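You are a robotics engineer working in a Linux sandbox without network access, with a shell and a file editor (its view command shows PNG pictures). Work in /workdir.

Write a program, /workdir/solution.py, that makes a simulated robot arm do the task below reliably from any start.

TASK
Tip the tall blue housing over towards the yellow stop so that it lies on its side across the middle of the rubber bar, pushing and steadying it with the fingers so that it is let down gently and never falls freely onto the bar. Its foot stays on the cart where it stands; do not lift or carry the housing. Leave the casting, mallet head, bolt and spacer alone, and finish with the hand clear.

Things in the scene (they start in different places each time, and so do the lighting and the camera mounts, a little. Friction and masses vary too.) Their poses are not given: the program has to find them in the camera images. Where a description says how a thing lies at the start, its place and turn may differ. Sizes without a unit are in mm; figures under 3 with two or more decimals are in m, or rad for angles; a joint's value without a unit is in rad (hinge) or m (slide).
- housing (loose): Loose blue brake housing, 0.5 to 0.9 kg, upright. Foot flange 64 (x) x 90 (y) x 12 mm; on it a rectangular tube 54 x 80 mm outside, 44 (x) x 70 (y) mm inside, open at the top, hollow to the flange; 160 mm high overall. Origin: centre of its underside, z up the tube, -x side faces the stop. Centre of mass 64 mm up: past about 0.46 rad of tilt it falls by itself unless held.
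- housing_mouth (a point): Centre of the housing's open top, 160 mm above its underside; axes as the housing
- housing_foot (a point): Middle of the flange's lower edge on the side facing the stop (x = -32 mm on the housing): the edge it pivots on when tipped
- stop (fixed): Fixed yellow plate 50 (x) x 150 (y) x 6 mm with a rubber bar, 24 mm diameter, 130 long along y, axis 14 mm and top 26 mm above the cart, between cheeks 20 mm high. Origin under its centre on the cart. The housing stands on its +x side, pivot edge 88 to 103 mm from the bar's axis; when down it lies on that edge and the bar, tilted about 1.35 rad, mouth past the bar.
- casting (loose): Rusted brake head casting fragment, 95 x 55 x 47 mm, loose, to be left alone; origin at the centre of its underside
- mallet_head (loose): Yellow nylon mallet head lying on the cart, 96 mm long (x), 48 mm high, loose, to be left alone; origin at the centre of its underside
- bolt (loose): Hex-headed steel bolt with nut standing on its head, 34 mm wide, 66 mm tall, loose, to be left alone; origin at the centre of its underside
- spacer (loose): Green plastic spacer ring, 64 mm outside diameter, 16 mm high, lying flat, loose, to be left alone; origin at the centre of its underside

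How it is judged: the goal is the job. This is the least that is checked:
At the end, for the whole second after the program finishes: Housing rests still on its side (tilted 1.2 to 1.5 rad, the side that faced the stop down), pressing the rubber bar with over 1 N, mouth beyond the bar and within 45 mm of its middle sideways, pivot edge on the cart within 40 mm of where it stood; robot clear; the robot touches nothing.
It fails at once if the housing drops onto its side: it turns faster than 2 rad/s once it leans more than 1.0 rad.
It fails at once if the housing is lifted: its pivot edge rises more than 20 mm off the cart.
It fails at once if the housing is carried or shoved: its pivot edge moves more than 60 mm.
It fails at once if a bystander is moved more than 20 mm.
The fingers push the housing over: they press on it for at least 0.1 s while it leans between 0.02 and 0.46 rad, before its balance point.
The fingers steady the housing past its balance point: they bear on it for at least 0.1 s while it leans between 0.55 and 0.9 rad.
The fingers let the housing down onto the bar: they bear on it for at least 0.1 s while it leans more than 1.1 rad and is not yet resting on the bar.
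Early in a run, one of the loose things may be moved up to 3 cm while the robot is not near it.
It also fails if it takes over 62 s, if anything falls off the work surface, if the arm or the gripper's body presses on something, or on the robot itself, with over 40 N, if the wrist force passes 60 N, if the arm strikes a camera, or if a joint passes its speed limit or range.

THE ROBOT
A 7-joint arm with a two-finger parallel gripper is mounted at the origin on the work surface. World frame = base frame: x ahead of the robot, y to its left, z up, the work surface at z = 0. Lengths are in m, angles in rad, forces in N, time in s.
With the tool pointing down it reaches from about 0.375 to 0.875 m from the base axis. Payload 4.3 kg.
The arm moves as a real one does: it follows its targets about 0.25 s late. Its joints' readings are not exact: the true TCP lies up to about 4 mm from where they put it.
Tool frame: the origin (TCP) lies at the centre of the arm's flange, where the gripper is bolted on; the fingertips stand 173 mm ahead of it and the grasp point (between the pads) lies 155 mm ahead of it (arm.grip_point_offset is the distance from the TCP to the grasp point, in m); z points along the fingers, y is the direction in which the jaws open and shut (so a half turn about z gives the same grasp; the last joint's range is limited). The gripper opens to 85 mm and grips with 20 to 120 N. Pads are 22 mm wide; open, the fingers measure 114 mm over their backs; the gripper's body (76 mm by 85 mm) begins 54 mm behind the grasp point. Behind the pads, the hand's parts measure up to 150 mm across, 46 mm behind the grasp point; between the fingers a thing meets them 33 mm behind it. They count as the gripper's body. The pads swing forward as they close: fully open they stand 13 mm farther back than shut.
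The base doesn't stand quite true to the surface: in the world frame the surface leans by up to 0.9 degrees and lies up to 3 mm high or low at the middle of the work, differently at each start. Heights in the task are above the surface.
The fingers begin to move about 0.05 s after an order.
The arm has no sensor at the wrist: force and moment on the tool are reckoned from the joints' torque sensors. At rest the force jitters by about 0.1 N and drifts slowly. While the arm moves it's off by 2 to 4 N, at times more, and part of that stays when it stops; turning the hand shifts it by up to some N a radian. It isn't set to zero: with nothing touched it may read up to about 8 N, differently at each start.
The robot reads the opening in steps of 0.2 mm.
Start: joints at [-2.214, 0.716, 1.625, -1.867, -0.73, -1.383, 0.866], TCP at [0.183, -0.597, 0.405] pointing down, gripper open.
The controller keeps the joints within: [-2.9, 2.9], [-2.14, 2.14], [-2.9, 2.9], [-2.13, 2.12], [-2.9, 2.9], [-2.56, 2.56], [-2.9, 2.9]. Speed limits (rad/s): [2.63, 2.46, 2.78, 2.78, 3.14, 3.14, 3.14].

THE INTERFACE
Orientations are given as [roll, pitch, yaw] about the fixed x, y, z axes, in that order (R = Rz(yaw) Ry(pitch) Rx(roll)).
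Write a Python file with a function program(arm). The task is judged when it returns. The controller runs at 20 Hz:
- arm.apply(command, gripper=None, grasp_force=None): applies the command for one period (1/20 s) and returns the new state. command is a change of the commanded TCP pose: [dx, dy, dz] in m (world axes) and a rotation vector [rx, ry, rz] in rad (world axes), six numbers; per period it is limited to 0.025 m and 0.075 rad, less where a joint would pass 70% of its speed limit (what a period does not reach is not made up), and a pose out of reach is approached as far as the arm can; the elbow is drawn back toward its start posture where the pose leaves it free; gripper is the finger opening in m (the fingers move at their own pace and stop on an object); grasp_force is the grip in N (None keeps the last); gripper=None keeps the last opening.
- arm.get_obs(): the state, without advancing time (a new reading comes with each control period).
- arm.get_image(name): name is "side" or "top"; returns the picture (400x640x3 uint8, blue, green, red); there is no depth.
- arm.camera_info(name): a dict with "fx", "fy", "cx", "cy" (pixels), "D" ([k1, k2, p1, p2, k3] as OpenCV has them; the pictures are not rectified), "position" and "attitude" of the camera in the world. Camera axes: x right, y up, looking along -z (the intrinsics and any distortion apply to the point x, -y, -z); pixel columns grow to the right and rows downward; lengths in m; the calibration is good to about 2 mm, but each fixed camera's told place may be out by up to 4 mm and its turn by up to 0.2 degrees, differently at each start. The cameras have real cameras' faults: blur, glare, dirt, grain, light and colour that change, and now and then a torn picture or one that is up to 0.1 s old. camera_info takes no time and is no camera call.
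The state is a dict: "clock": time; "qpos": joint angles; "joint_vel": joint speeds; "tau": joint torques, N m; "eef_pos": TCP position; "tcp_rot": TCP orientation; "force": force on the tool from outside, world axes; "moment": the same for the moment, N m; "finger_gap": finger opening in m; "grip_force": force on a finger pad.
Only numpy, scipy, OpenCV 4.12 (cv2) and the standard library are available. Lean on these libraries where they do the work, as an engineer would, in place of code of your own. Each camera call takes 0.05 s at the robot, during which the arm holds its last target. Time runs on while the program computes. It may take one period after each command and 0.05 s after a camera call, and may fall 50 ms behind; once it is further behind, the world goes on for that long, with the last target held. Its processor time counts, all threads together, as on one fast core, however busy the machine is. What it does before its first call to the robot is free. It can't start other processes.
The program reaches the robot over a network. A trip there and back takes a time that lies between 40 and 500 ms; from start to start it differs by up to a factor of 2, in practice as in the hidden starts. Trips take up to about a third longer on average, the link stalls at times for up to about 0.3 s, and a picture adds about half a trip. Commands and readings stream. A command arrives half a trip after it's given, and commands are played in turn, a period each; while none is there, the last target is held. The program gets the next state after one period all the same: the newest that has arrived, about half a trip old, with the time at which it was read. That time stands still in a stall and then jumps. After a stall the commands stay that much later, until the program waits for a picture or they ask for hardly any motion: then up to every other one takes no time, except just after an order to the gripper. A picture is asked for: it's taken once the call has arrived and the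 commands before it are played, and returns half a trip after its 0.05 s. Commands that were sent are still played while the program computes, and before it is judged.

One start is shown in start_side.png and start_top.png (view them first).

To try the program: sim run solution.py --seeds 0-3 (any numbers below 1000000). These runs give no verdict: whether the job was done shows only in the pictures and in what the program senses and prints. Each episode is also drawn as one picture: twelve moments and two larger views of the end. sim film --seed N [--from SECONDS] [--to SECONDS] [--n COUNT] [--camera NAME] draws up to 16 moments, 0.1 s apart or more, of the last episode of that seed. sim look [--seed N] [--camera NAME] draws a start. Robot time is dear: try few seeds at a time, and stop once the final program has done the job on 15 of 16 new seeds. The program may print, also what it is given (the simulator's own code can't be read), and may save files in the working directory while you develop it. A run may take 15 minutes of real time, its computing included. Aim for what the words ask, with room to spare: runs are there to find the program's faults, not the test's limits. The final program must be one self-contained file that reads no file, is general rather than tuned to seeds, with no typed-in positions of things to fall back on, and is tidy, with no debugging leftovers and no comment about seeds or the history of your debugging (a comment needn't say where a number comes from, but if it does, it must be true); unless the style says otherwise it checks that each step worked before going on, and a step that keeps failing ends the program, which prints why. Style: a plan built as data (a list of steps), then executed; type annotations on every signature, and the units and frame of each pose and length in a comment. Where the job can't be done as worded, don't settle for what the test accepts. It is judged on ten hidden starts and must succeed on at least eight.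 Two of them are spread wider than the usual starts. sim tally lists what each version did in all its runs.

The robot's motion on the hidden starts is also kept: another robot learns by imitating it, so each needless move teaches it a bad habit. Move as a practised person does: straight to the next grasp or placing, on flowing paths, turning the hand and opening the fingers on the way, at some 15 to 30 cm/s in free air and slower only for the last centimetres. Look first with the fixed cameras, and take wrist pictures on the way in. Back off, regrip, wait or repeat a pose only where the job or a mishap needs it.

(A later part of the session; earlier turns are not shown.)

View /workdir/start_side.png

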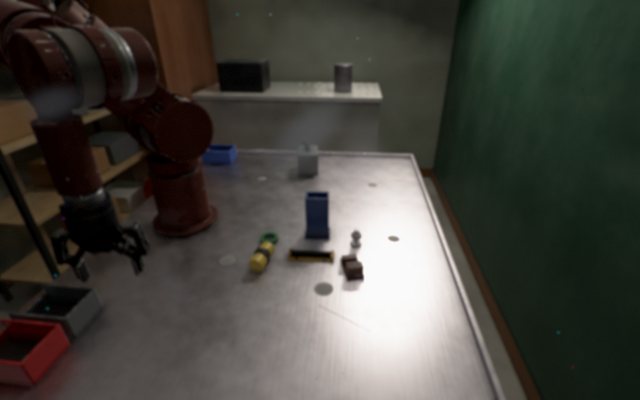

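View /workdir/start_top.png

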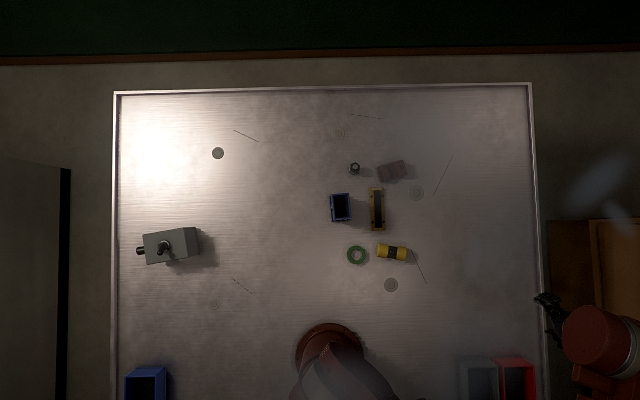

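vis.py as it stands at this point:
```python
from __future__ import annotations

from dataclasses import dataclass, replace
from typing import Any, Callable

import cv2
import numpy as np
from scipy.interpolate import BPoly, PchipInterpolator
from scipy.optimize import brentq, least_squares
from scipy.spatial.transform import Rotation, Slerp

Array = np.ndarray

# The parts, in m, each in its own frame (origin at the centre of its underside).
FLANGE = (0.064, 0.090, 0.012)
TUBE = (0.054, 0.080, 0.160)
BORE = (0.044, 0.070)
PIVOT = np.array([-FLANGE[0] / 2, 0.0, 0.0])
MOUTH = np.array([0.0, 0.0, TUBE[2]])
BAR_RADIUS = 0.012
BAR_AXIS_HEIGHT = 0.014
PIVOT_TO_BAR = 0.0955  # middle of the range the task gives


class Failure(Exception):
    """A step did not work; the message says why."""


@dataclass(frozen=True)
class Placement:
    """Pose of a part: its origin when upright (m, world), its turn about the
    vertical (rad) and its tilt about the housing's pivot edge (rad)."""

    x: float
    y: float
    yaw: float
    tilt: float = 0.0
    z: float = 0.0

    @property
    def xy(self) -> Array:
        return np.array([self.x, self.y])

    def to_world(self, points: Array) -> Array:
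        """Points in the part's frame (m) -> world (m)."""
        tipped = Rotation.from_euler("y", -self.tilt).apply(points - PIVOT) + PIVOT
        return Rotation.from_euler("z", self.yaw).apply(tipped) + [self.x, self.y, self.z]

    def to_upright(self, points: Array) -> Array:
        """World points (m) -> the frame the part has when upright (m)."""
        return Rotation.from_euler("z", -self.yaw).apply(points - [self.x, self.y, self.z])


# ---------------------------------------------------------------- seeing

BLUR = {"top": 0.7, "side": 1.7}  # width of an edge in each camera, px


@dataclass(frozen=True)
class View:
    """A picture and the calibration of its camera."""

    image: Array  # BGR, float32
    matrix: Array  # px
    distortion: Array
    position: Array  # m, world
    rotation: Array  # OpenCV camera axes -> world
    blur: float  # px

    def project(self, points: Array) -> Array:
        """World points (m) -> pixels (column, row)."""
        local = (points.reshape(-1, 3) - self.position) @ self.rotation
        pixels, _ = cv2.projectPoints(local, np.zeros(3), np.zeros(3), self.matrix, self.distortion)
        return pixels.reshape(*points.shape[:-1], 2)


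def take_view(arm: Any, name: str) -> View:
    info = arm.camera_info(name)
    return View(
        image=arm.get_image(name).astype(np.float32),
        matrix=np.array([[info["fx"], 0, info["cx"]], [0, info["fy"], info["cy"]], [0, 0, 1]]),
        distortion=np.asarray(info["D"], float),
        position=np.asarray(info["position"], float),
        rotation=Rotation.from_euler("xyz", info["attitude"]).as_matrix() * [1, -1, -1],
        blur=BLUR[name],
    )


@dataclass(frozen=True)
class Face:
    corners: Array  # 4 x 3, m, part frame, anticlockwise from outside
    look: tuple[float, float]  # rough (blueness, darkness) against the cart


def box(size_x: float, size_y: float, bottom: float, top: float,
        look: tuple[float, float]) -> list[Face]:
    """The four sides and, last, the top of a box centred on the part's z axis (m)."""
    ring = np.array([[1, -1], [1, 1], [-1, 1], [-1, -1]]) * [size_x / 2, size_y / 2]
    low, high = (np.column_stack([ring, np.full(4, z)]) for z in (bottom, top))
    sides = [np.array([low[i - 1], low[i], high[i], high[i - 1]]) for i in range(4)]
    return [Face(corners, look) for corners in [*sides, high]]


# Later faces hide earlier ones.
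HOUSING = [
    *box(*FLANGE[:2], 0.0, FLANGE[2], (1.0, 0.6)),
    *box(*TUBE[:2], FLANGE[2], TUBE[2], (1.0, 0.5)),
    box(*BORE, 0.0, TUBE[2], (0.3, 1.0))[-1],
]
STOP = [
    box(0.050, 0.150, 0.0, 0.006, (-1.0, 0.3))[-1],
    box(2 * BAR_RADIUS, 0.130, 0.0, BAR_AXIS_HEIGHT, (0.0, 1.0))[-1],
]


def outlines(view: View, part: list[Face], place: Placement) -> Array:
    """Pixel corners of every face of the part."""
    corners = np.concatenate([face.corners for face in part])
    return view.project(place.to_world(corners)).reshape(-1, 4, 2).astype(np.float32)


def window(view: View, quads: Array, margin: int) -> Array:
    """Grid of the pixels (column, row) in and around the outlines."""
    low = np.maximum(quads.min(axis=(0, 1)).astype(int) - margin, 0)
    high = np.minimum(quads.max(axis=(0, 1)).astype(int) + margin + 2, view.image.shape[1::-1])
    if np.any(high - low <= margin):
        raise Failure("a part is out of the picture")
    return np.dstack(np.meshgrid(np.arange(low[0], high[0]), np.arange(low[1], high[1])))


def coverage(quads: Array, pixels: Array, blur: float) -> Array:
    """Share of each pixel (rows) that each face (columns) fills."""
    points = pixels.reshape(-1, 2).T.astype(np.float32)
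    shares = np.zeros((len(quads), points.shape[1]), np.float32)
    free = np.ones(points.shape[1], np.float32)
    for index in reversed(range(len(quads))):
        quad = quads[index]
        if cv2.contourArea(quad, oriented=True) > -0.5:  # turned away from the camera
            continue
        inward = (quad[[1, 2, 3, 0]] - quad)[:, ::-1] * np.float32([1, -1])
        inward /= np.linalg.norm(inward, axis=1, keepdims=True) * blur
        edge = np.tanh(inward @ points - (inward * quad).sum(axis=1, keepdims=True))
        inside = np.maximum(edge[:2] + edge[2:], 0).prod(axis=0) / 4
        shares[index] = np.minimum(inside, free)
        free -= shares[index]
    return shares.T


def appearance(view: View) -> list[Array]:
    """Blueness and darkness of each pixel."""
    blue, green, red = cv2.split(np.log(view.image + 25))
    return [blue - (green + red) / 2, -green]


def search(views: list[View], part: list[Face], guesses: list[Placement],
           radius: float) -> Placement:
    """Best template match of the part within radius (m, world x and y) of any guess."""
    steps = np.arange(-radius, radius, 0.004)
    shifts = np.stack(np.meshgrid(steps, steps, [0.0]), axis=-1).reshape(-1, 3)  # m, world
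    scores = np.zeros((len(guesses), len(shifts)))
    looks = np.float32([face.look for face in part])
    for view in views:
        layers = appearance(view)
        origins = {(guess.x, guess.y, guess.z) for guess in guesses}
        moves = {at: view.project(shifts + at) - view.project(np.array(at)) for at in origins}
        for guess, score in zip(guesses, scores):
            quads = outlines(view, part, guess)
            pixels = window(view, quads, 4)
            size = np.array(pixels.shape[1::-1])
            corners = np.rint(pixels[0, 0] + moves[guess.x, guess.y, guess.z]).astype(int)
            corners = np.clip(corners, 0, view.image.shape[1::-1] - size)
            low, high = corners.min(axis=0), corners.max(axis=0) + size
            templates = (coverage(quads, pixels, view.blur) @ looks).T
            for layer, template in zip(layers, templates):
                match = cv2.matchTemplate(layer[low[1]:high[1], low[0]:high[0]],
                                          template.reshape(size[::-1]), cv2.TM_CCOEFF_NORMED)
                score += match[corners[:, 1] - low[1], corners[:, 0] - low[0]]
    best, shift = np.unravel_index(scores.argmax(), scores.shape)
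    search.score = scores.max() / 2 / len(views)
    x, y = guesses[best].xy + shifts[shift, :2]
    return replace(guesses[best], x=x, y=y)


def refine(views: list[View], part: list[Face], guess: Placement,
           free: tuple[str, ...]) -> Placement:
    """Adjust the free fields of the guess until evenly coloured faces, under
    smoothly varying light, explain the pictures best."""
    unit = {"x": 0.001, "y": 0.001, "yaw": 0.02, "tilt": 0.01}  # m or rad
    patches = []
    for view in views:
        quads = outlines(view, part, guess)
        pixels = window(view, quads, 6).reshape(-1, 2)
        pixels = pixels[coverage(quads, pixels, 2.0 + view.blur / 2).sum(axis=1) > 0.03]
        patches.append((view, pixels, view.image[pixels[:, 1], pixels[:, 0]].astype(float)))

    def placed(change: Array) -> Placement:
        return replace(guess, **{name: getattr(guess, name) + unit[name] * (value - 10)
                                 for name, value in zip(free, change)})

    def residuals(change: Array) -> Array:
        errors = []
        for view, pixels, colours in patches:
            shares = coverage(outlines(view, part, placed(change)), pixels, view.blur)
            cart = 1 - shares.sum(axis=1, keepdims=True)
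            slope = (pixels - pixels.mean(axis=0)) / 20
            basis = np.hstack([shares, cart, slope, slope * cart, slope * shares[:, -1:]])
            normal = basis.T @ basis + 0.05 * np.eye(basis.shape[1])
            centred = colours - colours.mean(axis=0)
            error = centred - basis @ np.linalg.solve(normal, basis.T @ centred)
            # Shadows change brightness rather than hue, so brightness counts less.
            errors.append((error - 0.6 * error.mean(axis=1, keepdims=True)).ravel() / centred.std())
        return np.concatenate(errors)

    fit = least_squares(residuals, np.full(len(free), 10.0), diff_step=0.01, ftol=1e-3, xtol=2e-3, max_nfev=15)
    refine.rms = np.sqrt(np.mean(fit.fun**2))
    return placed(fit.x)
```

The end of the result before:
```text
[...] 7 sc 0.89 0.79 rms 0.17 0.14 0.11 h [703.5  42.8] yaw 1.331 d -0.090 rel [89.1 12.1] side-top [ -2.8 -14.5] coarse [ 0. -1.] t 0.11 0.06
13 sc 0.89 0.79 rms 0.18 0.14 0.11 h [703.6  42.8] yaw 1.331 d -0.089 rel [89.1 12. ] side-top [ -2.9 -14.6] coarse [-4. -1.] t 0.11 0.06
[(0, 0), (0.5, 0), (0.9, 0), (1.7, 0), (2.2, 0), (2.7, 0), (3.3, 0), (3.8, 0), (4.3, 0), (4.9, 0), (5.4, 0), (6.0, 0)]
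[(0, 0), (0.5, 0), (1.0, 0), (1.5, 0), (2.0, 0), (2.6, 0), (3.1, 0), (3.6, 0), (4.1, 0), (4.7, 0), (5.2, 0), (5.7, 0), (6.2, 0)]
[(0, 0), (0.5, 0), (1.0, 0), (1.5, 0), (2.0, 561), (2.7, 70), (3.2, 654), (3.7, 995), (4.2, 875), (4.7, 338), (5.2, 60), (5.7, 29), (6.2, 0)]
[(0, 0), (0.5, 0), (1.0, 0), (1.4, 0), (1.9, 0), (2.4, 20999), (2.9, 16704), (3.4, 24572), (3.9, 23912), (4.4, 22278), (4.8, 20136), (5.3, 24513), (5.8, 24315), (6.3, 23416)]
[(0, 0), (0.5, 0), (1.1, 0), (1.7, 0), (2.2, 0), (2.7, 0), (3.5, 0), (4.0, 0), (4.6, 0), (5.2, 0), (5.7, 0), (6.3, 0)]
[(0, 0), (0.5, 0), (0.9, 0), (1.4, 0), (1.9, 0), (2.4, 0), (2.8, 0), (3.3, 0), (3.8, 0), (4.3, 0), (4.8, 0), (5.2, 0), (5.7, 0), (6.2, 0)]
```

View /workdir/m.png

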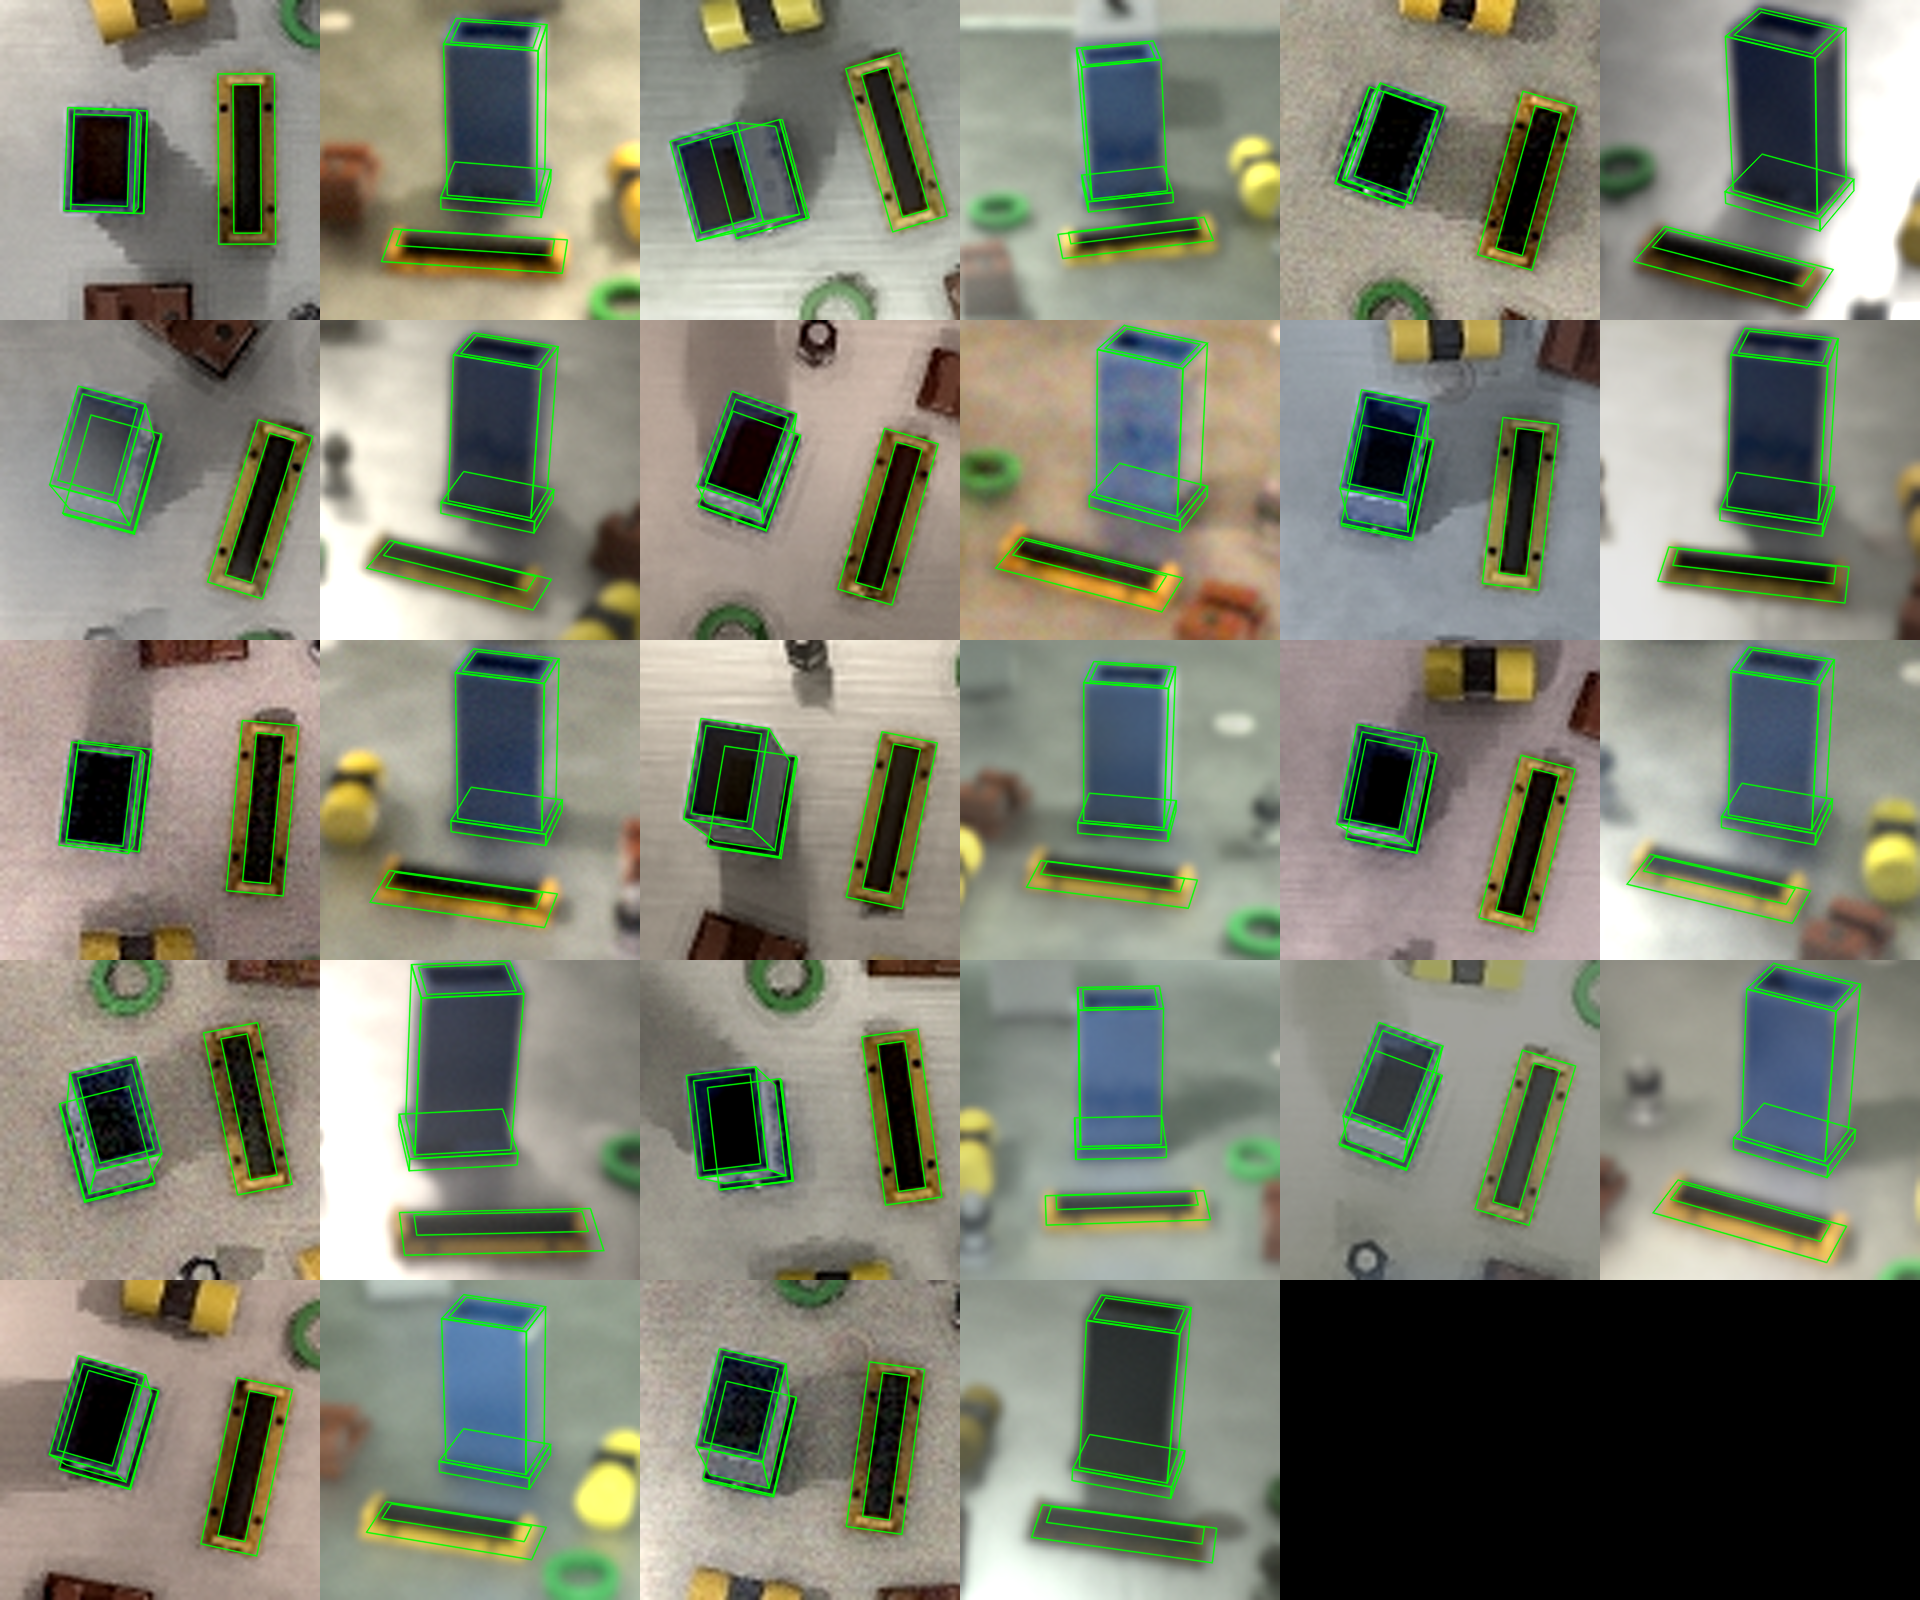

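```bash
cd /workdir; python3 - <<'E'
s=open('vis.py').read()
s=s.replace('''    search.score = scores.max() / 2 / len(views)
''','''    if scores[best, shift] < MIN_MATCH * 2 * len(views):
        raise Failure("nothing in the pictures matches the part")
''').replace("    refine.rms = np.sqrt(np.mean(fit.fun**2))\n","")
s=s.replace('''each camera, px
''','''each camera, px
MIN_MATCH = 0.45  # least mean correlation that counts as seeing a part
''')
head='''"""Tip the blue housing onto the rubber bar.

The nearly shut fingers enter the housing's mouth. They push its front wall as far
as the balance point; beyond that its back wall rests on them, and they let it down
round its pivot edge. They leave along the tube's axis.
"""
'''
s=head+s+'''

@dataclass(frozen=True)
class Scene:
    housing: Placement  # from both cameras together
    side_housing: Placement  # as the side camera alone places it
    stop: Placement  # as the top camera alone places it
    rest_tilt: float  # rad, at which the housing meets the bar


def triangulate(sightings: list[tuple[View, Placement]]) -> Array:
    """The housing's origin (m, world) nearest to all lines of sight and to the cart."""
    anchor = 0.75 * MOUTH  # m, housing frame
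    cart_weight = 1.6  # the cart's height is known better than a line of sight
    rows, values = [[0, 0, cart_weight]], [cart_weight * anchor[2]]
    for view, place in sightings:
        ray = place.to_world(anchor) - view.position
        across = np.eye(3) - np.outer(ray, ray) / (ray @ ray)
        rows.extend(across)
        values.extend(across @ view.position)
    return np.linalg.lstsq(np.array(rows), np.array(values), rcond=None)[0] - anchor


def tilt_on_bar(housing: Placement, stop: Placement) -> float:
    """Tilt (rad) at which the tube's front wall touches the bar."""
    reach = stop.to_upright(housing.to_world(PIVOT))[0] / np.cos(housing.yaw - stop.yaw)  # m
    if not 0.05 < reach < 0.145:
        raise Failure(f"the housing's pivot edge is {reach * 1000:.0f} mm from the bar")
    offset = BAR_RADIUS - (FLANGE[0] - TUBE[0]) / 2  # m, pivot to bar axis, normal to the wall
    return float(np.arccos(offset / np.hypot(reach, BAR_AXIS_HEIGHT))
                 - np.arctan2(BAR_AXIS_HEIGHT, reach))


def find_scene(arm: Any) -> Scene:
    """Find the stop anywhere in reach, then the upright housing on either side of it."""
    top, side = take_view(arm, "top"), take_view(arm, "side")
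    turns = [Placement(np.mean(REACH), 0.0, yaw) for yaw in np.arange(0, np.pi, np.pi / 20)]
    stop = refine([top], STOP, search([top], STOP, turns, 0.4), ("x", "y", "yaw"))
    stops = [stop, replace(stop, yaw=stop.yaw - np.pi)]
    beside = np.array([PIVOT_TO_BAR, 0, 0]) - PIVOT  # m, stop frame
    rough = search([top, side], HOUSING,
                   [Placement(*each.to_world(beside)[:2], each.yaw) for each in stops], 0.07)
    stop = replace(stop, yaw=rough.yaw)
    from_top = refine([top], HOUSING, rough, ("x", "y", "yaw"))
    from_side = refine([side], HOUSING, search([side], HOUSING, [from_top], 0.05), ("x", "y"))
    if np.linalg.norm(from_top.xy - from_side.xy) > 0.04:
        raise Failure("the cameras disagree about where the housing is")
    x, y, z = triangulate([(top, from_top), (side, from_side)])
    return Scene(replace(from_top, x=x, y=y, z=z), from_side, stop, tilt_on_bar(from_top, stop))


def check_unmoved(arm: Any, scene: Scene) -> None:
    side = take_view(arm, "side")
    now = refine([side], HOUSING, search([side], HOUSING, [scene.side_housing], 0.05), ("x", "y"))
    print("shift", (now.xy - scene.side_housing.xy) * 1e3)


def check_lying(arm: Any, scene: Scene) -> None:
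    take_view(arm, "top"), take_view(arm, "side")


# ---------------------------------------------------------------- planning

PERIOD = 0.05  # s
REACH = (0.375, 0.875)  # m from the base axis
FINGER_LENGTH = 0.173  # m, TCP to fingertips
PAD_WIDTH = 0.022  # m
FINGER_GAP = 0.008  # m
TRAVEL_SPEED = 0.28  # m/s
HOVER = 0.025  # m, fingertips above the mouth before they enter
ENTRY_DEPTH = 0.023  # m, fingertips below the mouth when the push begins


@dataclass(frozen=True)
class Pose:
    tip: Array  # midway between the fingertips, m, world
    turn: Rotation  # tool axes -> world

    @property
    def tcp(self) -> Array:
        """Centre of the flange (m, world)."""
        return self.tip - self.turn.apply([0, 0, FINGER_LENGTH])


@dataclass(frozen=True)
class Step:
    name: str
    path: list[Pose]  # one pose for each control period
    force_limit: float  # N, change of force that stops the step
    check: Callable[[Any, Scene], None] | None = None


def progress(duration: float, speed_up: float, slow_down: float) -> Array:
    """Share of a path done after each period, with smooth ramps (all times in s)."""
    times = np.arange(PERIOD / 2, duration, PERIOD)
    ramp = np.clip(np.minimum(times / speed_up, (duration - times) / slow_down), 0, 1)
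    done = np.cumsum(1 - np.cos(np.pi * ramp))
    return done / done[-1]


def sweep(start: Pose, via: list[Array], end: Pose, speed: float, ramp: float) -> list[Pose]:
    """Bezier path of the fingertips (via: m, world) at speed (m/s), with ramps (s)."""
    knots = np.linspace(0, 1, 200)
    curve = BPoly(np.array([start.tip, *via, end.tip])[:, None], [0, 1])
    length = np.append(0, np.cumsum(np.linalg.norm(np.diff(curve(knots), axis=0), axis=1)))
    done = progress(length[-1] / speed + ramp, ramp, ramp)
    tips = curve(np.interp(done * length[-1], length, knots))
    turns = Slerp([0, 1], Rotation.concatenate([start.turn, end.turn]))(done)
    return [Pose(tip, turn) for tip, turn in zip(tips, turns)]


def in_mouth(housing: Placement, upright: Rotation, lag: float, depth: float, gap: float) -> Pose:
    """Hand pose with the fingertips depth (m) inside the mouth and gap (m) off the front
    wall, the hand tilted lag (rad) less than the housing. upright is the untilted hand."""
    across = gap + (PAD_WIDTH * np.cos(lag) - BORE[0]) / 2  # m, housing frame
    pivot_axis = np.array([np.sin(housing.yaw), -np.cos(housing.yaw), 0])  # world
    return Pose(housing.to_world(MOUTH + [across, 0, -depth]),
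                Rotation.from_rotvec(pivot_axis * (housing.tilt - lag)) * upright)


def make_plan(scene: Scene, start: Pose) -> list[Step]:
    housing, rest = scene.housing, scene.rest_tilt
    up = np.array([0.0, 0.0, 1.0])
    centred = (BORE[0] - PAD_WIDTH) / 2  # m, from the pads to either wall
    # The jaws open along the pivot edge, which keeps the wide side of the hand off the cart.
    upright = min((Rotation.from_euler("xyz", [np.pi, 0, housing.yaw + half]) for half in (0, np.pi)),
                  key=lambda turn: (turn * start.turn.inv()).magnitude())

    # The fingers stand aslant in the bore at the balance point, so that the housing has
    # little play to rock through. They straighten near the bar, to come free of both walls.
    keys = np.array([
        # housing's tilt (rad), then lag (rad), depth (m) and gap (m) as in in_mouth
        [0.00, 0.00, ENTRY_DEPTH, centred],
        [0.20, 0.20, 0.026, 0.005],
        [0.42, 0.42, 0.029, 0.003],
        [0.65, 0.48, 0.028, 0.004],
        [rest, 0.36, 0.024, 0.009],
    ])
    hold = PchipInterpolator(keys[:, 0], keys[:, 1:])
    tilts = rest * progress(3.6, 0.6, 1.3)
    arc = [in_mouth(replace(housing, tilt=tilt), upright, *hold(tilt)) for tilt in tilts]

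    hover = in_mouth(housing, upright, 0.0, -HOVER, centred)
    entered = in_mouth(housing, upright, *keys[0, 1:])
    lying = replace(housing, tilt=rest)
    outside = [in_mouth(lying, upright, keys[-1, 1], depth, keys[-1, 3]).tip
               for depth in (0.0, -0.025, -0.05, -0.06)]
    clear = Pose(outside[-1] + 0.09 * up, in_mouth(lying, upright, 0.6, 0.0, 0.0).turn)
    return [
        Step("travel to the mouth",
             sweep(start, [hover.tip + 0.09 * up, hover.tip + 0.07 * up], hover, TRAVEL_SPEED, 0.6),
             25.0, check_unmoved),
        Step("enter the mouth", sweep(hover, [], entered, 0.06, 0.2), 12.0),
        Step("tip the housing and let it down", arc, 25.0, check_lying),
        Step("draw the hand clear", sweep(arc[-1], outside, clear, 0.16, 0.7), 25.0, check_lying),
    ]


# ---------------------------------------------------------------- moving

class Hand:
    """Streams poses to the arm and remembers the last one commanded."""

    def __init__(self, arm: Any) -> None:
        self.arm = arm
        self.target = self.measured()

    def measured(self) -> Pose:
        state = self.arm.get_obs()
        turn = Rotation.from_euler("xyz", state["tcp_rot"])
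        return Pose(state["eef_pos"] + turn.apply([0, 0, FINGER_LENGTH]), turn)

    def command(self, pose: Pose) -> Array:
        """Send one period's move; returns the force on the tool (N, world)."""
        change = np.append(pose.tcp - self.target.tcp, (pose.turn * self.target.turn.inv()).as_rotvec())
        self.target = pose
        return self.arm.apply(change, gripper=FINGER_GAP)["force"]

    def follow(self, step: Step) -> None:
        before = self.arm.get_obs()["force"]
        for pose in step.path:
            force = np.linalg.norm(self.command(pose) - before)
            if force > step.force_limit:
                raise Failure(f"the hand met a force of {force:.0f} N")


def program(arm: Any) -> None:
    hand = Hand(arm)
    scene = find_scene(arm)
    print(scene)
    for step in make_plan(scene, hand.target):
        print(step.name, arm.get_obs()["clock"])
        hand.follow(step)
        if step.check:
            step.check(arm, scene)
'''
open('solution.py','w').write(s)
E
cat > wrap.txt <<'E'

_program = program
def program(arm):
    import pickle, time
    L={'obs':[],'cmd':[],'info':{n:arm.camera_info(n) for n in('side','top')},'img':{'side':[],'top':[]},'it':{'side':[],'top':[]},'o0':arm.get_obs()}
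    class W:
        def __getattr__(s,n): return getattr(arm,n)
        def apply(s,c,**k):
            o=arm.apply(c,**k); L['obs'].append(o); L['cmd'].append(np.array(c)); return o
        def get_image(s,n):
            i=arm.get_image(n); L['img'][n].append(i); L['it'][n].append(arm.get_obs()['clock']); return i
    k=int(abs(L['info']['top']['position'][0])*1e7)%100000
    try: _program(W())
    finally:
        print('log',k); pickle.dump(L,open(f'data/r_{k}.pkl','wb'))
E
cat solution.py wrap.txt > dev.py; sim run dev.py --seeds 4
```

```text
seed 4: ran (12.09 s, 0.19 s of it while the program computed)
  peaks (forces smoothed over 0.04 s; joint_speed as a share of its limit): {'wrist_N': 3.52, 'joint_speed': 0.36}
  printed:
    Scene(housing=Placement(x=np.float64(0.5860326947427636), y=np.float64(0.004196791362407776), yaw=np.float64(1.2380947027007483), tilt=0.0, z=np.float64(0.00014073902940187066)), side_housing=Placement(x=np.float64(0.5859595051465785), y=np.float64(0.005334726383706549), yaw=np.float64(1.2380947027007483), tilt=0.0, z=0.0), stop=Placement(x=np.float64(0.5471539124577883), y=np.float64(-0.12000028463911502), yaw=np.float64(1.2970228106267412), tilt=0.0, z=0.0), rest_tilt=1.358404276823049)
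    travel to the mouth 0.4083
    shift [-0.78786728 -1.6682683 ]
    enter the mouth 3.875
    tip the housing and let it down 4.8667
    draw the hand clear 8.85
    log 73710
seed 4 drawn, picture: /workdir/pics/film_15_4.png
1 run
```

View /workdir/pics/film_15_4.png

```bash
cd /workdir; cat > lg.py <<'E'
import pickle,sys,numpy as np,cv2
np.set_printoptions(precision=3,suppress=True,linewidth=200)
L=pickle.load(open(f'data/r_{sys.argv[1]}.pkl','rb'))
c=L['o0']['eef_pos']+np.cumsum(L['cmd'],0)[:,:3]
for o,p in list(zip(L['obs'],c))[::3]: print('%.2f'%o['clock'],o['eef_pos'],((p-o['eef_pos'])*1e3).round(1),o['force'].round(1),o['moment'].round(2),o['qpos'].round(2),round(o['finger_gap'],3))
cv2.imwrite('m.png',np.vstack([np.hstack([cv2.resize(i[100:320,220:460],None,fx=2.6,fy=2.6,interpolation=2) for i in L['img'][n][-3:]]) for n in('top','side')]))
E
python3 lg.py 73710; sim film --seed 4 --from 4.6 --to 10 --n 16; sim film -h
```

View /workdir/m.png

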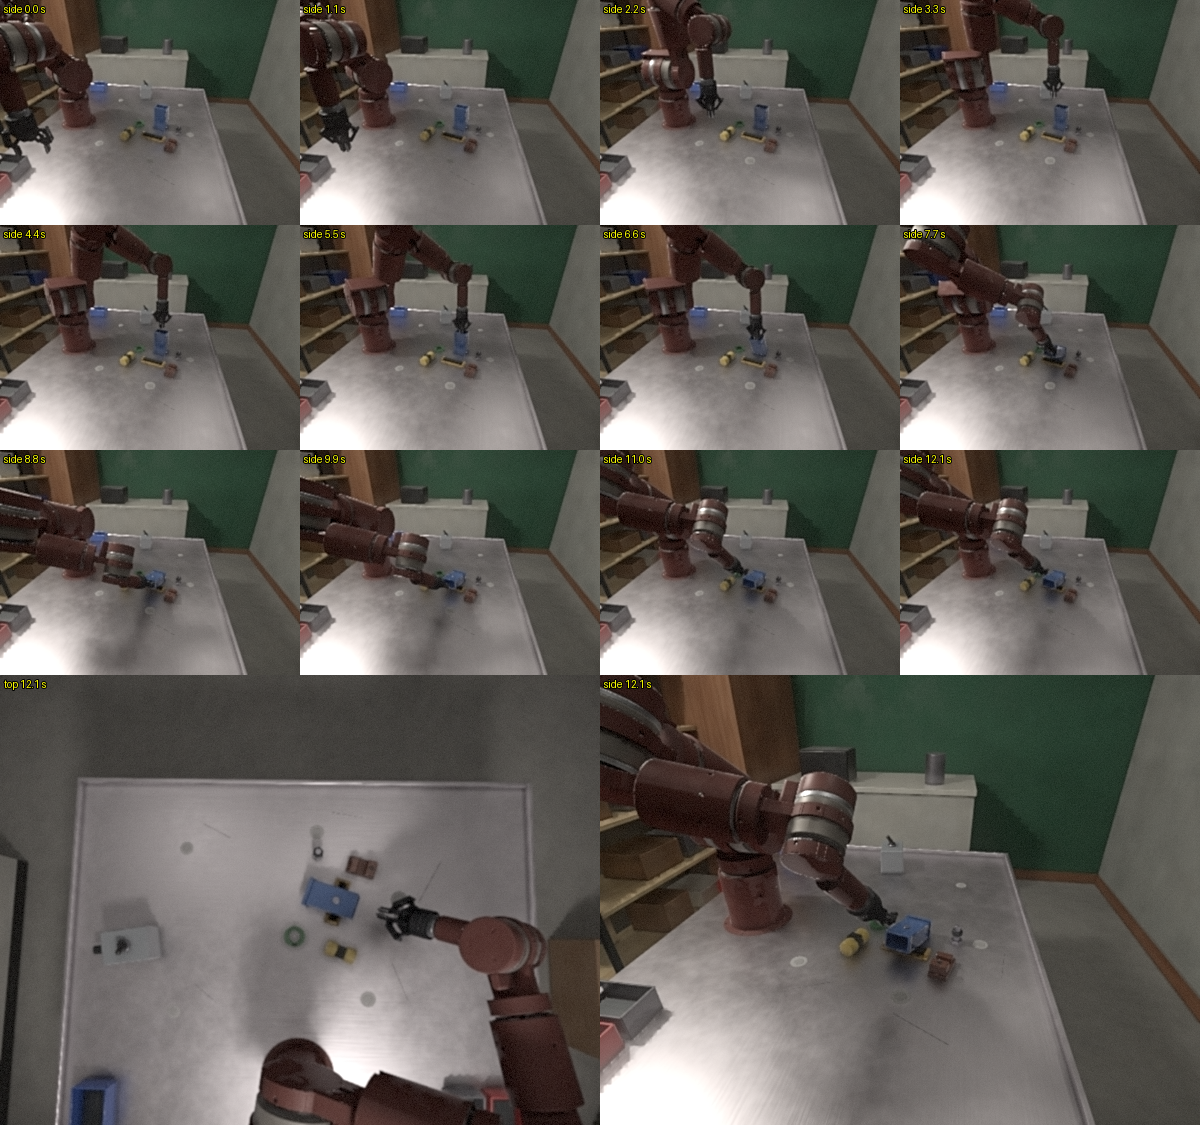

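```text
0.46 [ 0.183 -0.597  0.405] [ 0.   0.  -0.3] [-3.3 -1.1 -0.7] [-0.19  0.47  0.16] [-2.21  0.72  1.62 -1.87 -0.73 -1.38  0.87] 0.085
0.61 [ 0.183 -0.597  0.405] [ 2.6  3.9 -0. ] [-3.3 -1.1 -0.6] [-0.18  0.47  0.16] [-2.21  0.72  1.62 -1.87 -0.73 -1.38  0.87] 0.072
0.76 [ 0.183 -0.597  0.405] [12.8 19.1  0.7] [-3.  -1.2 -1.1] [-0.19  0.41  0.14] [-2.21  0.71  1.62 -1.87 -0.73 -1.38  0.87] 0.05
0.91 [ 0.187 -0.592  0.405] [27.5 41.2  2.2] [-2.4 -1.9 -1.3] [-0.3   0.3   0.13] [-2.21  0.7   1.63 -1.88 -0.72 -1.37  0.89] 0.027
1.06 [ 0.2   -0.573  0.406] [38.2 56.8  3.7] [-1.7 -0.8 -0.1] [-0.12  0.25  0.08] [-2.21  0.68  1.65 -1.92 -0.69 -1.35  0.94] 0.008
1.21 [ 0.217 -0.546  0.409] [43.7 64.5  3.5] [-2.2 -1.1 -0.3] [-0.13  0.31  0.1 ] [-2.21  0.63  1.68 -1.97 -0.65 -1.31  1.01] 0.008
1.36 [ 0.24  -0.513  0.412] [44.8 66.5  3. ] [-2.  -0.5  0.3] [-0.08  0.34  0.1 ] [-2.2   0.57  1.71 -2.03 -0.6  -1.26  1.1 ] 0.008
1.51 [ 0.263 -0.478  0.414] [44.7 66.9  2.9] [-2.5 -0.8 -0.5] [-0.12  0.37  0.12] [-2.18  0.51  1.74 -2.07 -0.54 -1.21  1.18] 0.008
1.65 [ 0.287 -0.445  0.415] [44.5 67.8  3.8] [-2.3 -2.7 -2.2] [-0.51  0.25  0.21] [-2.14  0.43  1.72 -2.11 -0.46 -1.14  1.21] 0.008
1.81 [ 0.31  -0.408  0.417] [44.1 66.2  4.5] [-2.9 -0.7 -1. ] [-0.16  0.45  0.16] [-2.03  0.3   1.61 -2.12 -0.34 -1.07  1.21] 0.008
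1.96 [ 0.333 -0.374  0.42 ] [45.  67.2  2.5] [-4.  -0.2 -0.2] [-0.03  0.57  0.16] [-1.89  0.21  1.47 -2.12 -0.26 -1.02  1.22] 0.008
2.11 [ 0.357 -0.339  0.423] [43.8 66.5  1.8] [-3.2 -0.4 -0.5] [-0.09  0.45  0.15] [-1.76  0.17  1.38 -2.13 -0.21 -1.    1.27] 0.008
2.26 [ 0.381 -0.303  0.424] [43.6 66.3  1.7] [-3.2  1.3 -1.4] [0.16 0.44 0.1 ] [-1.64  0.15  1.33 -2.13 -0.18 -0.99  1.35] 0.008
2.41 [ 0.404 -0.268  0.425] [43.9 66.2  1.4] [-3.5  0.5  0.4] [0.09 0.55 0.15] [-1.55  0.14  1.32 -2.13 -0.17 -0.99  1.46] 0.008
2.56 [ 0.425 -0.234  0.426] [46.  66.8  1.7] [-2.9  0.4 -0.9] [0.06 0.42 0.12] [-1.47  0.14  1.32 -2.13 -0.16 -0.99  1.58] 0.008
2.71 [ 0.447 -0.199  0.426] [47.8 66.1  1.5] [-4.6  1.7 -0.1] [0.27 0.71 0.18] [-1.4   0.15  1.34 -2.12 -0.18 -1.    1.72] 0.008
2.86 [ 0.47  -0.164  0.427] [47.4 66.6 -0.5] [-2.5  0.4 -0.8] [0.05 0.36 0.11] [-1.31  0.18  1.36 -2.1  -0.21 -1.01  1.86] 0.008
3.01 [ 0.494 -0.13   0.426] [47.5 66.9 -3.3] [-3.3 -0.5 -0.3] [-0.11  0.5   0.19] [-1.23  0.22  1.36 -2.08 -0.25 -1.04  2.01] 0.008
3.16 [ 0.517 -0.094  0.425] [46.9 65.3 -9.6] [-4.1  1.7 -0.2] [0.26 0.63 0.17] [-1.13  0.27  1.36 -2.05 -0.3  -1.06  2.15] 0.008
3.31 [ 0.541 -0.058  0.422] [ 41.5  56.3 -26.3] [-1.7  1.6  1.7] [0.31 0.31 0.07] [-1.03  0.32  1.35 -2.01 -0.36 -1.09  2.29] 0.008
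3.46 [ 0.563 -0.025  0.413] [ 23.   29.4 -42.3] [0.  1.3 0.9] [0.21 0.07 0.01] [-0.93  0.39  1.33 -1.97 -0.43 -1.11  2.42] 0.008
3.61 [ 0.577 -0.004  0.393] [  9.3   7.7 -33.2] [-0.9  2.7  0.4] [0.36 0.15 0.01] [-0.85  0.45  1.3  -1.96 -0.49 -1.1   2.52] 0.008
3.76 [0.584 0.004 0.374] [  2.2   0.  -15.7] [-2.4  3.7  0.2] [0.54 0.42 0.1 ] [-0.81  0.5   1.27 -1.97 -0.54 -1.08  2.58] 0.008
3.97 [0.585 0.004 0.362] [ 1.3  0.6 -7.3] [-2.7  3.8  0.4] [0.63 0.42 0.08] [-0.79  0.51  1.25 -1.98 -0.56 -1.07  2.61] 0.008
3.97 [0.585 0.004 0.362] [  1.3   0.6 -16.2] [-2.7  3.8  0.4] [0.63 0.42 0.08] [-0.79  0.51  1.25 -1.98 -0.56 -1.07  2.61] 0.008
4.32 [0.586 0.004 0.359] [ -0.4   0.4 -21.7] [-2.4  2.6  0.8] [0.45 0.39 0.09] [-0.79  0.52  1.25 -1.98 -0.57 -1.06  2.62] 0.008
4.47 [0.586 0.004 0.355] [ -0.4   0.1 -27.2] [-2.4  2.7  1.2] [0.45 0.38 0.09] [-0.78  0.53  1.24 -1.98 -0.58 -1.06  2.63] 0.008
4.62 [0.586 0.004 0.347] [ -0.2   0.2 -28.3] [-2.2  2.8  0.5] [0.46 0.35 0.08] [-0.78  0.54  1.23 -1.99 -0.6  -1.04  2.64] 0.008
4.78 [0.586 0.004 0.338] [  0.    0.2 -27. ] [-2.   2.5  0.9] [0.45 0.34 0.07] [-0.77  0.55  1.22 -2.   -0.61 -1.03  2.65] 0.008
4.92 [0.586 0.004 0.33 ] [ -0.1  -0.  -19.8] [-1.2  3.   0.9] [0.49 0.22 0.02] [-0.76  0.57  1.21 -2.   -0.63 -1.02  2.66] 0.008
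5.08 [0.586 0.004 0.321] [ -0.7  -1.4 -10.6] [-2.2  3.3  0.2] [0.5  0.33 0.06] [-0.75  0.58  1.2  -2.01 -0.65 -1.    2.67] 0.008
5.22 [0.586 0.004 0.313] [-2.3 -6.9 -2.8] [-1.6  3.3  0.1] [0.52 0.27 0.04] [-0.75  0.59  1.19 -2.02 -0.66 -0.99  2.68] 0.008
5.38 [0.586 0.004 0.311] [ -5.7 -16.8  -0.4] [-2.   3.   0.6] [0.5  0.31 0.06] [-0.74  0.59  1.19 -2.02 -0.67 -0.99  2.68] 0.008
5.53 [0.585 0.004 0.31 ] [ -9.2 -28.3  -0.5] [-1.7  3.3  0.6] [0.49 0.28 0.05] [-0.75  0.59  1.19 -2.02 -0.67 -0.99  2.68] 0.008
5.67 [ 0.583 -0.003  0.31 ] [-10.5 -31.2  -1.9] [-2.1  4.2 -0.5] [0.61 0.33 0.05] [-0.76  0.59  1.19 -2.03 -0.67 -0.98  2.67] 0.008
5.83 [ 0.58  -0.015  0.311] [-10.  -27.5  -5.4] [-1.8  5.3 -1.9] [0.85 0.26 0.07] [-0.78  0.58  1.19 -2.04 -0.67 -0.97  2.65] 0.008
5.97 [ 0.576 -0.027  0.31 ] [-10.2 -27.6  -7.8] [-1.5  4.1  1.4] [0.67 0.23 0.06] [-0.8   0.58  1.18 -2.05 -0.66 -0.97  2.64] 0.008
6.12 [ 0.572 -0.036  0.308] [-12.  -35.7  -8.1] [-1.1  3.9 -0.5] [0.54 0.09 0.05] [-0.81  0.57  1.17 -2.06 -0.66 -0.97  2.63] 0.008
6.28 [ 0.569 -0.044  0.305] [-15.3 -44.8  -8.7] [-1.9  3.7  0.9] [0.57 0.29 0.03] [-0.82  0.57  1.17 -2.06 -0.67 -0.96  2.61] 0.008
6.42 [ 0.566 -0.057  0.302] [-18.7 -51.7 -11.4] [-2.2  1.9  1.2] [0.36 0.41 0.1 ] [-0.85  0.57  1.16 -2.08 -0.66 -0.93  2.58] 0.008
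6.58 [ 0.559 -0.076  0.299] [-19.  -53.7 -15.2] [-2.7  2.9  0.7] [0.45 0.43 0.13] [-0.9   0.56  1.16 -2.09 -0.63 -0.88  2.51] 0.008
6.72 [ 0.552 -0.095  0.295] [-19.7 -55.5 -20.1] [-0.9  1.7 -0.1] [0.15 0.16 0.05] [-0.96  0.56  1.16 -2.1  -0.58 -0.83  2.44] 0.008
6.88 [ 0.545 -0.116  0.291] [-19.3 -54.5 -26.2] [-0.8  1.2 -0.5] [0.01 0.17 0.04] [-1.02  0.56  1.16 -2.11 -0.52 -0.79  2.34] 0.008
7.03 [ 0.538 -0.137  0.284] [-18.7 -53.  -31.4] [-2.2  1.2 -0.3] [-0.01  0.37  0.16] [-1.08  0.58  1.18 -2.11 -0.46 -0.75  2.24] 0.008
7.17 [ 0.531 -0.157  0.274] [-18.3 -52.  -36.2] [-0.8  0.5 -0.1] [-0.16  0.18  0.04] [-1.16  0.62  1.2  -2.11 -0.41 -0.72  2.15] 0.008
7.33 [ 0.522 -0.176  0.263] [-16.4 -51.1 -40.4] [ 0.1  1.2 -0.1] [-0.14  0.1  -0.03] [-1.24  0.67  1.24 -2.11 -0.38 -0.71  2.07] 0.008
7.47 [ 0.513 -0.194  0.248] [-13.1 -49.9 -43. ] [-2.4  0.3 -1.9] [-0.52  0.39  0.18] [-1.31  0.74  1.27 -2.11 -0.35 -0.71  1.99] 0.008
7.62 [ 0.508 -0.213  0.234] [-12.2 -45.  -45. ] [-2.4  1.  -3.7] [-0.71  0.46  0.27] [-1.38  0.82  1.3  -2.09 -0.33 -0.72  1.92] 0.008
7.78 [ 0.502 -0.231  0.218] [ -9.8 -37.8 -43.3] [-2.1  0.9 -4.8] [-0.92  0.44  0.25] [-1.44  0.91  1.32 -2.07 -0.31 -0.75  1.85] 0.008
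7.92 [ 0.496 -0.246  0.201] [ -6.7 -29.5 -37.6] [-0.7  4.2 -6. ] [-0.78  0.39  0.23] [-1.49  1.    1.33 -2.04 -0.3  -0.78  1.78] 0.008
8.07 [ 0.491 -0.259  0.185] [ -3.7 -21.2 -29. ] [-1.2  3.9 -5.9] [-0.91  0.42  0.26] [-1.53  1.08  1.34 -2.01 -0.29 -0.82  1.73] 0.008
8.22 [ 0.488 -0.269  0.171] [ -1.2 -13.5 -19. ] [-0.7  4.7 -6. ] [-1.    0.41  0.23] [-1.56  1.15  1.35 -1.98 -0.28 -0.86  1.69] 0.008
8.38 [ 0.486 -0.276  0.161] [  0.8  -7.3 -10. ] [-1.6  3.5 -2.3] [-0.68  0.3   0.29] [-1.58  1.2   1.35 -1.95 -0.28 -0.88  1.66] 0.008
8.89 [ 0.487 -0.282  0.153] [-0.  -1.2 -1.4] [-2.2  1.3 -3.2] [-1.    0.33  0.35] [-1.6   1.26  1.37 -1.92 -0.28 -0.93  1.63] 0.008
9.05 [ 0.487 -0.283  0.152] [-0.6 -1.9 -0.1] [-2.3  1.2 -3.2] [-1.    0.34  0.36] [-1.6   1.27  1.37 -1.92 -0.28 -0.93  1.63] 0.008
9.20 [ 0.487 -0.284  0.152] [-2.8 -7.7  3.5] [-2.1  1.7 -2.9] [-0.93  0.33  0.37] [-1.6   1.27  1.37 -1.92 -0.28 -0.93  1.64] 0.008
9.35 [ 0.486 -0.286  0.153] [ -6.  -18.    9.4] [-2.2  1.7 -3. ] [-0.95  0.34  0.36] [-1.61  1.27  1.38 -1.92 -0.29 -0.94  1.64] 0.008
9.50 [ 0.483 -0.293  0.156] [ -9.3 -27.9  16.5] [-2.3  1.9 -2.6] [-0.83  0.33  0.41] [-1.62  1.26  1.38 -1.91 -0.29 -0.95  1.65] 0.008
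9.65 [ 0.479 -0.307  0.164] [-10.2 -29.7  25.2] [-0.3  1.2 -2.1] [-0.79  0.23  0.06] [-1.63  1.24  1.39 -1.9  -0.3  -0.98  1.65] 0.008
9.80 [ 0.473 -0.324  0.176] [ -6.8 -18.6  39.1] [-0.8 -0.  -3.2] [-0.99  0.27  0.12] [-1.65  1.21  1.4  -1.89 -0.31 -1.01  1.66] 0.008
9.95 [ 0.469 -0.337  0.195] [-2.3 -4.5 48.6] [-2.4  1.1 -3.2] [-0.87  0.36  0.36] [-1.66  1.17  1.42 -1.89 -0.31 -1.04  1.67] 0.008
10.10 [ 0.468 -0.345  0.221] [-0.9  5.8 46.6] [-2.9  2.4 -4.1] [-0.9   0.42  0.44] [-1.68  1.12  1.45 -1.89 -0.3  -1.06  1.7 ] 0.008
10.25 [ 0.469 -0.347  0.249] [-1.3  9.5 34.3] [-3.3  1.5 -2.9] [-0.8   0.46  0.53] [-1.69  1.07  1.48 -1.89 -0.29 -1.07  1.72] 0.008
10.40 [ 0.47  -0.343  0.271] [-1.2  7.3 18.7] [-4.3  0.2 -1.8] [-0.75  0.51  0.61] [-1.69  1.02  1.51 -1.9  -0.27 -1.08  1.75] 0.008
10.55 [ 0.469 -0.339  0.284] [-0.6  3.1  7.2] [-4.   1.  -1.3] [-0.6   0.48  0.57] [-1.7   0.99  1.53 -1.91 -0.26 -1.09  1.76] 0.008
picture: /workdir/pics/part_0_4.png
usage: sim film [-h] [--seed SEED] [--from START] [--to STOP] [--n N]
                [--camera CAMERA]

options:
  -h, --help       show this help message and exit
  --seed SEED
  --from START
  --to STOP
  --n N
  --camera CAMERA
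```

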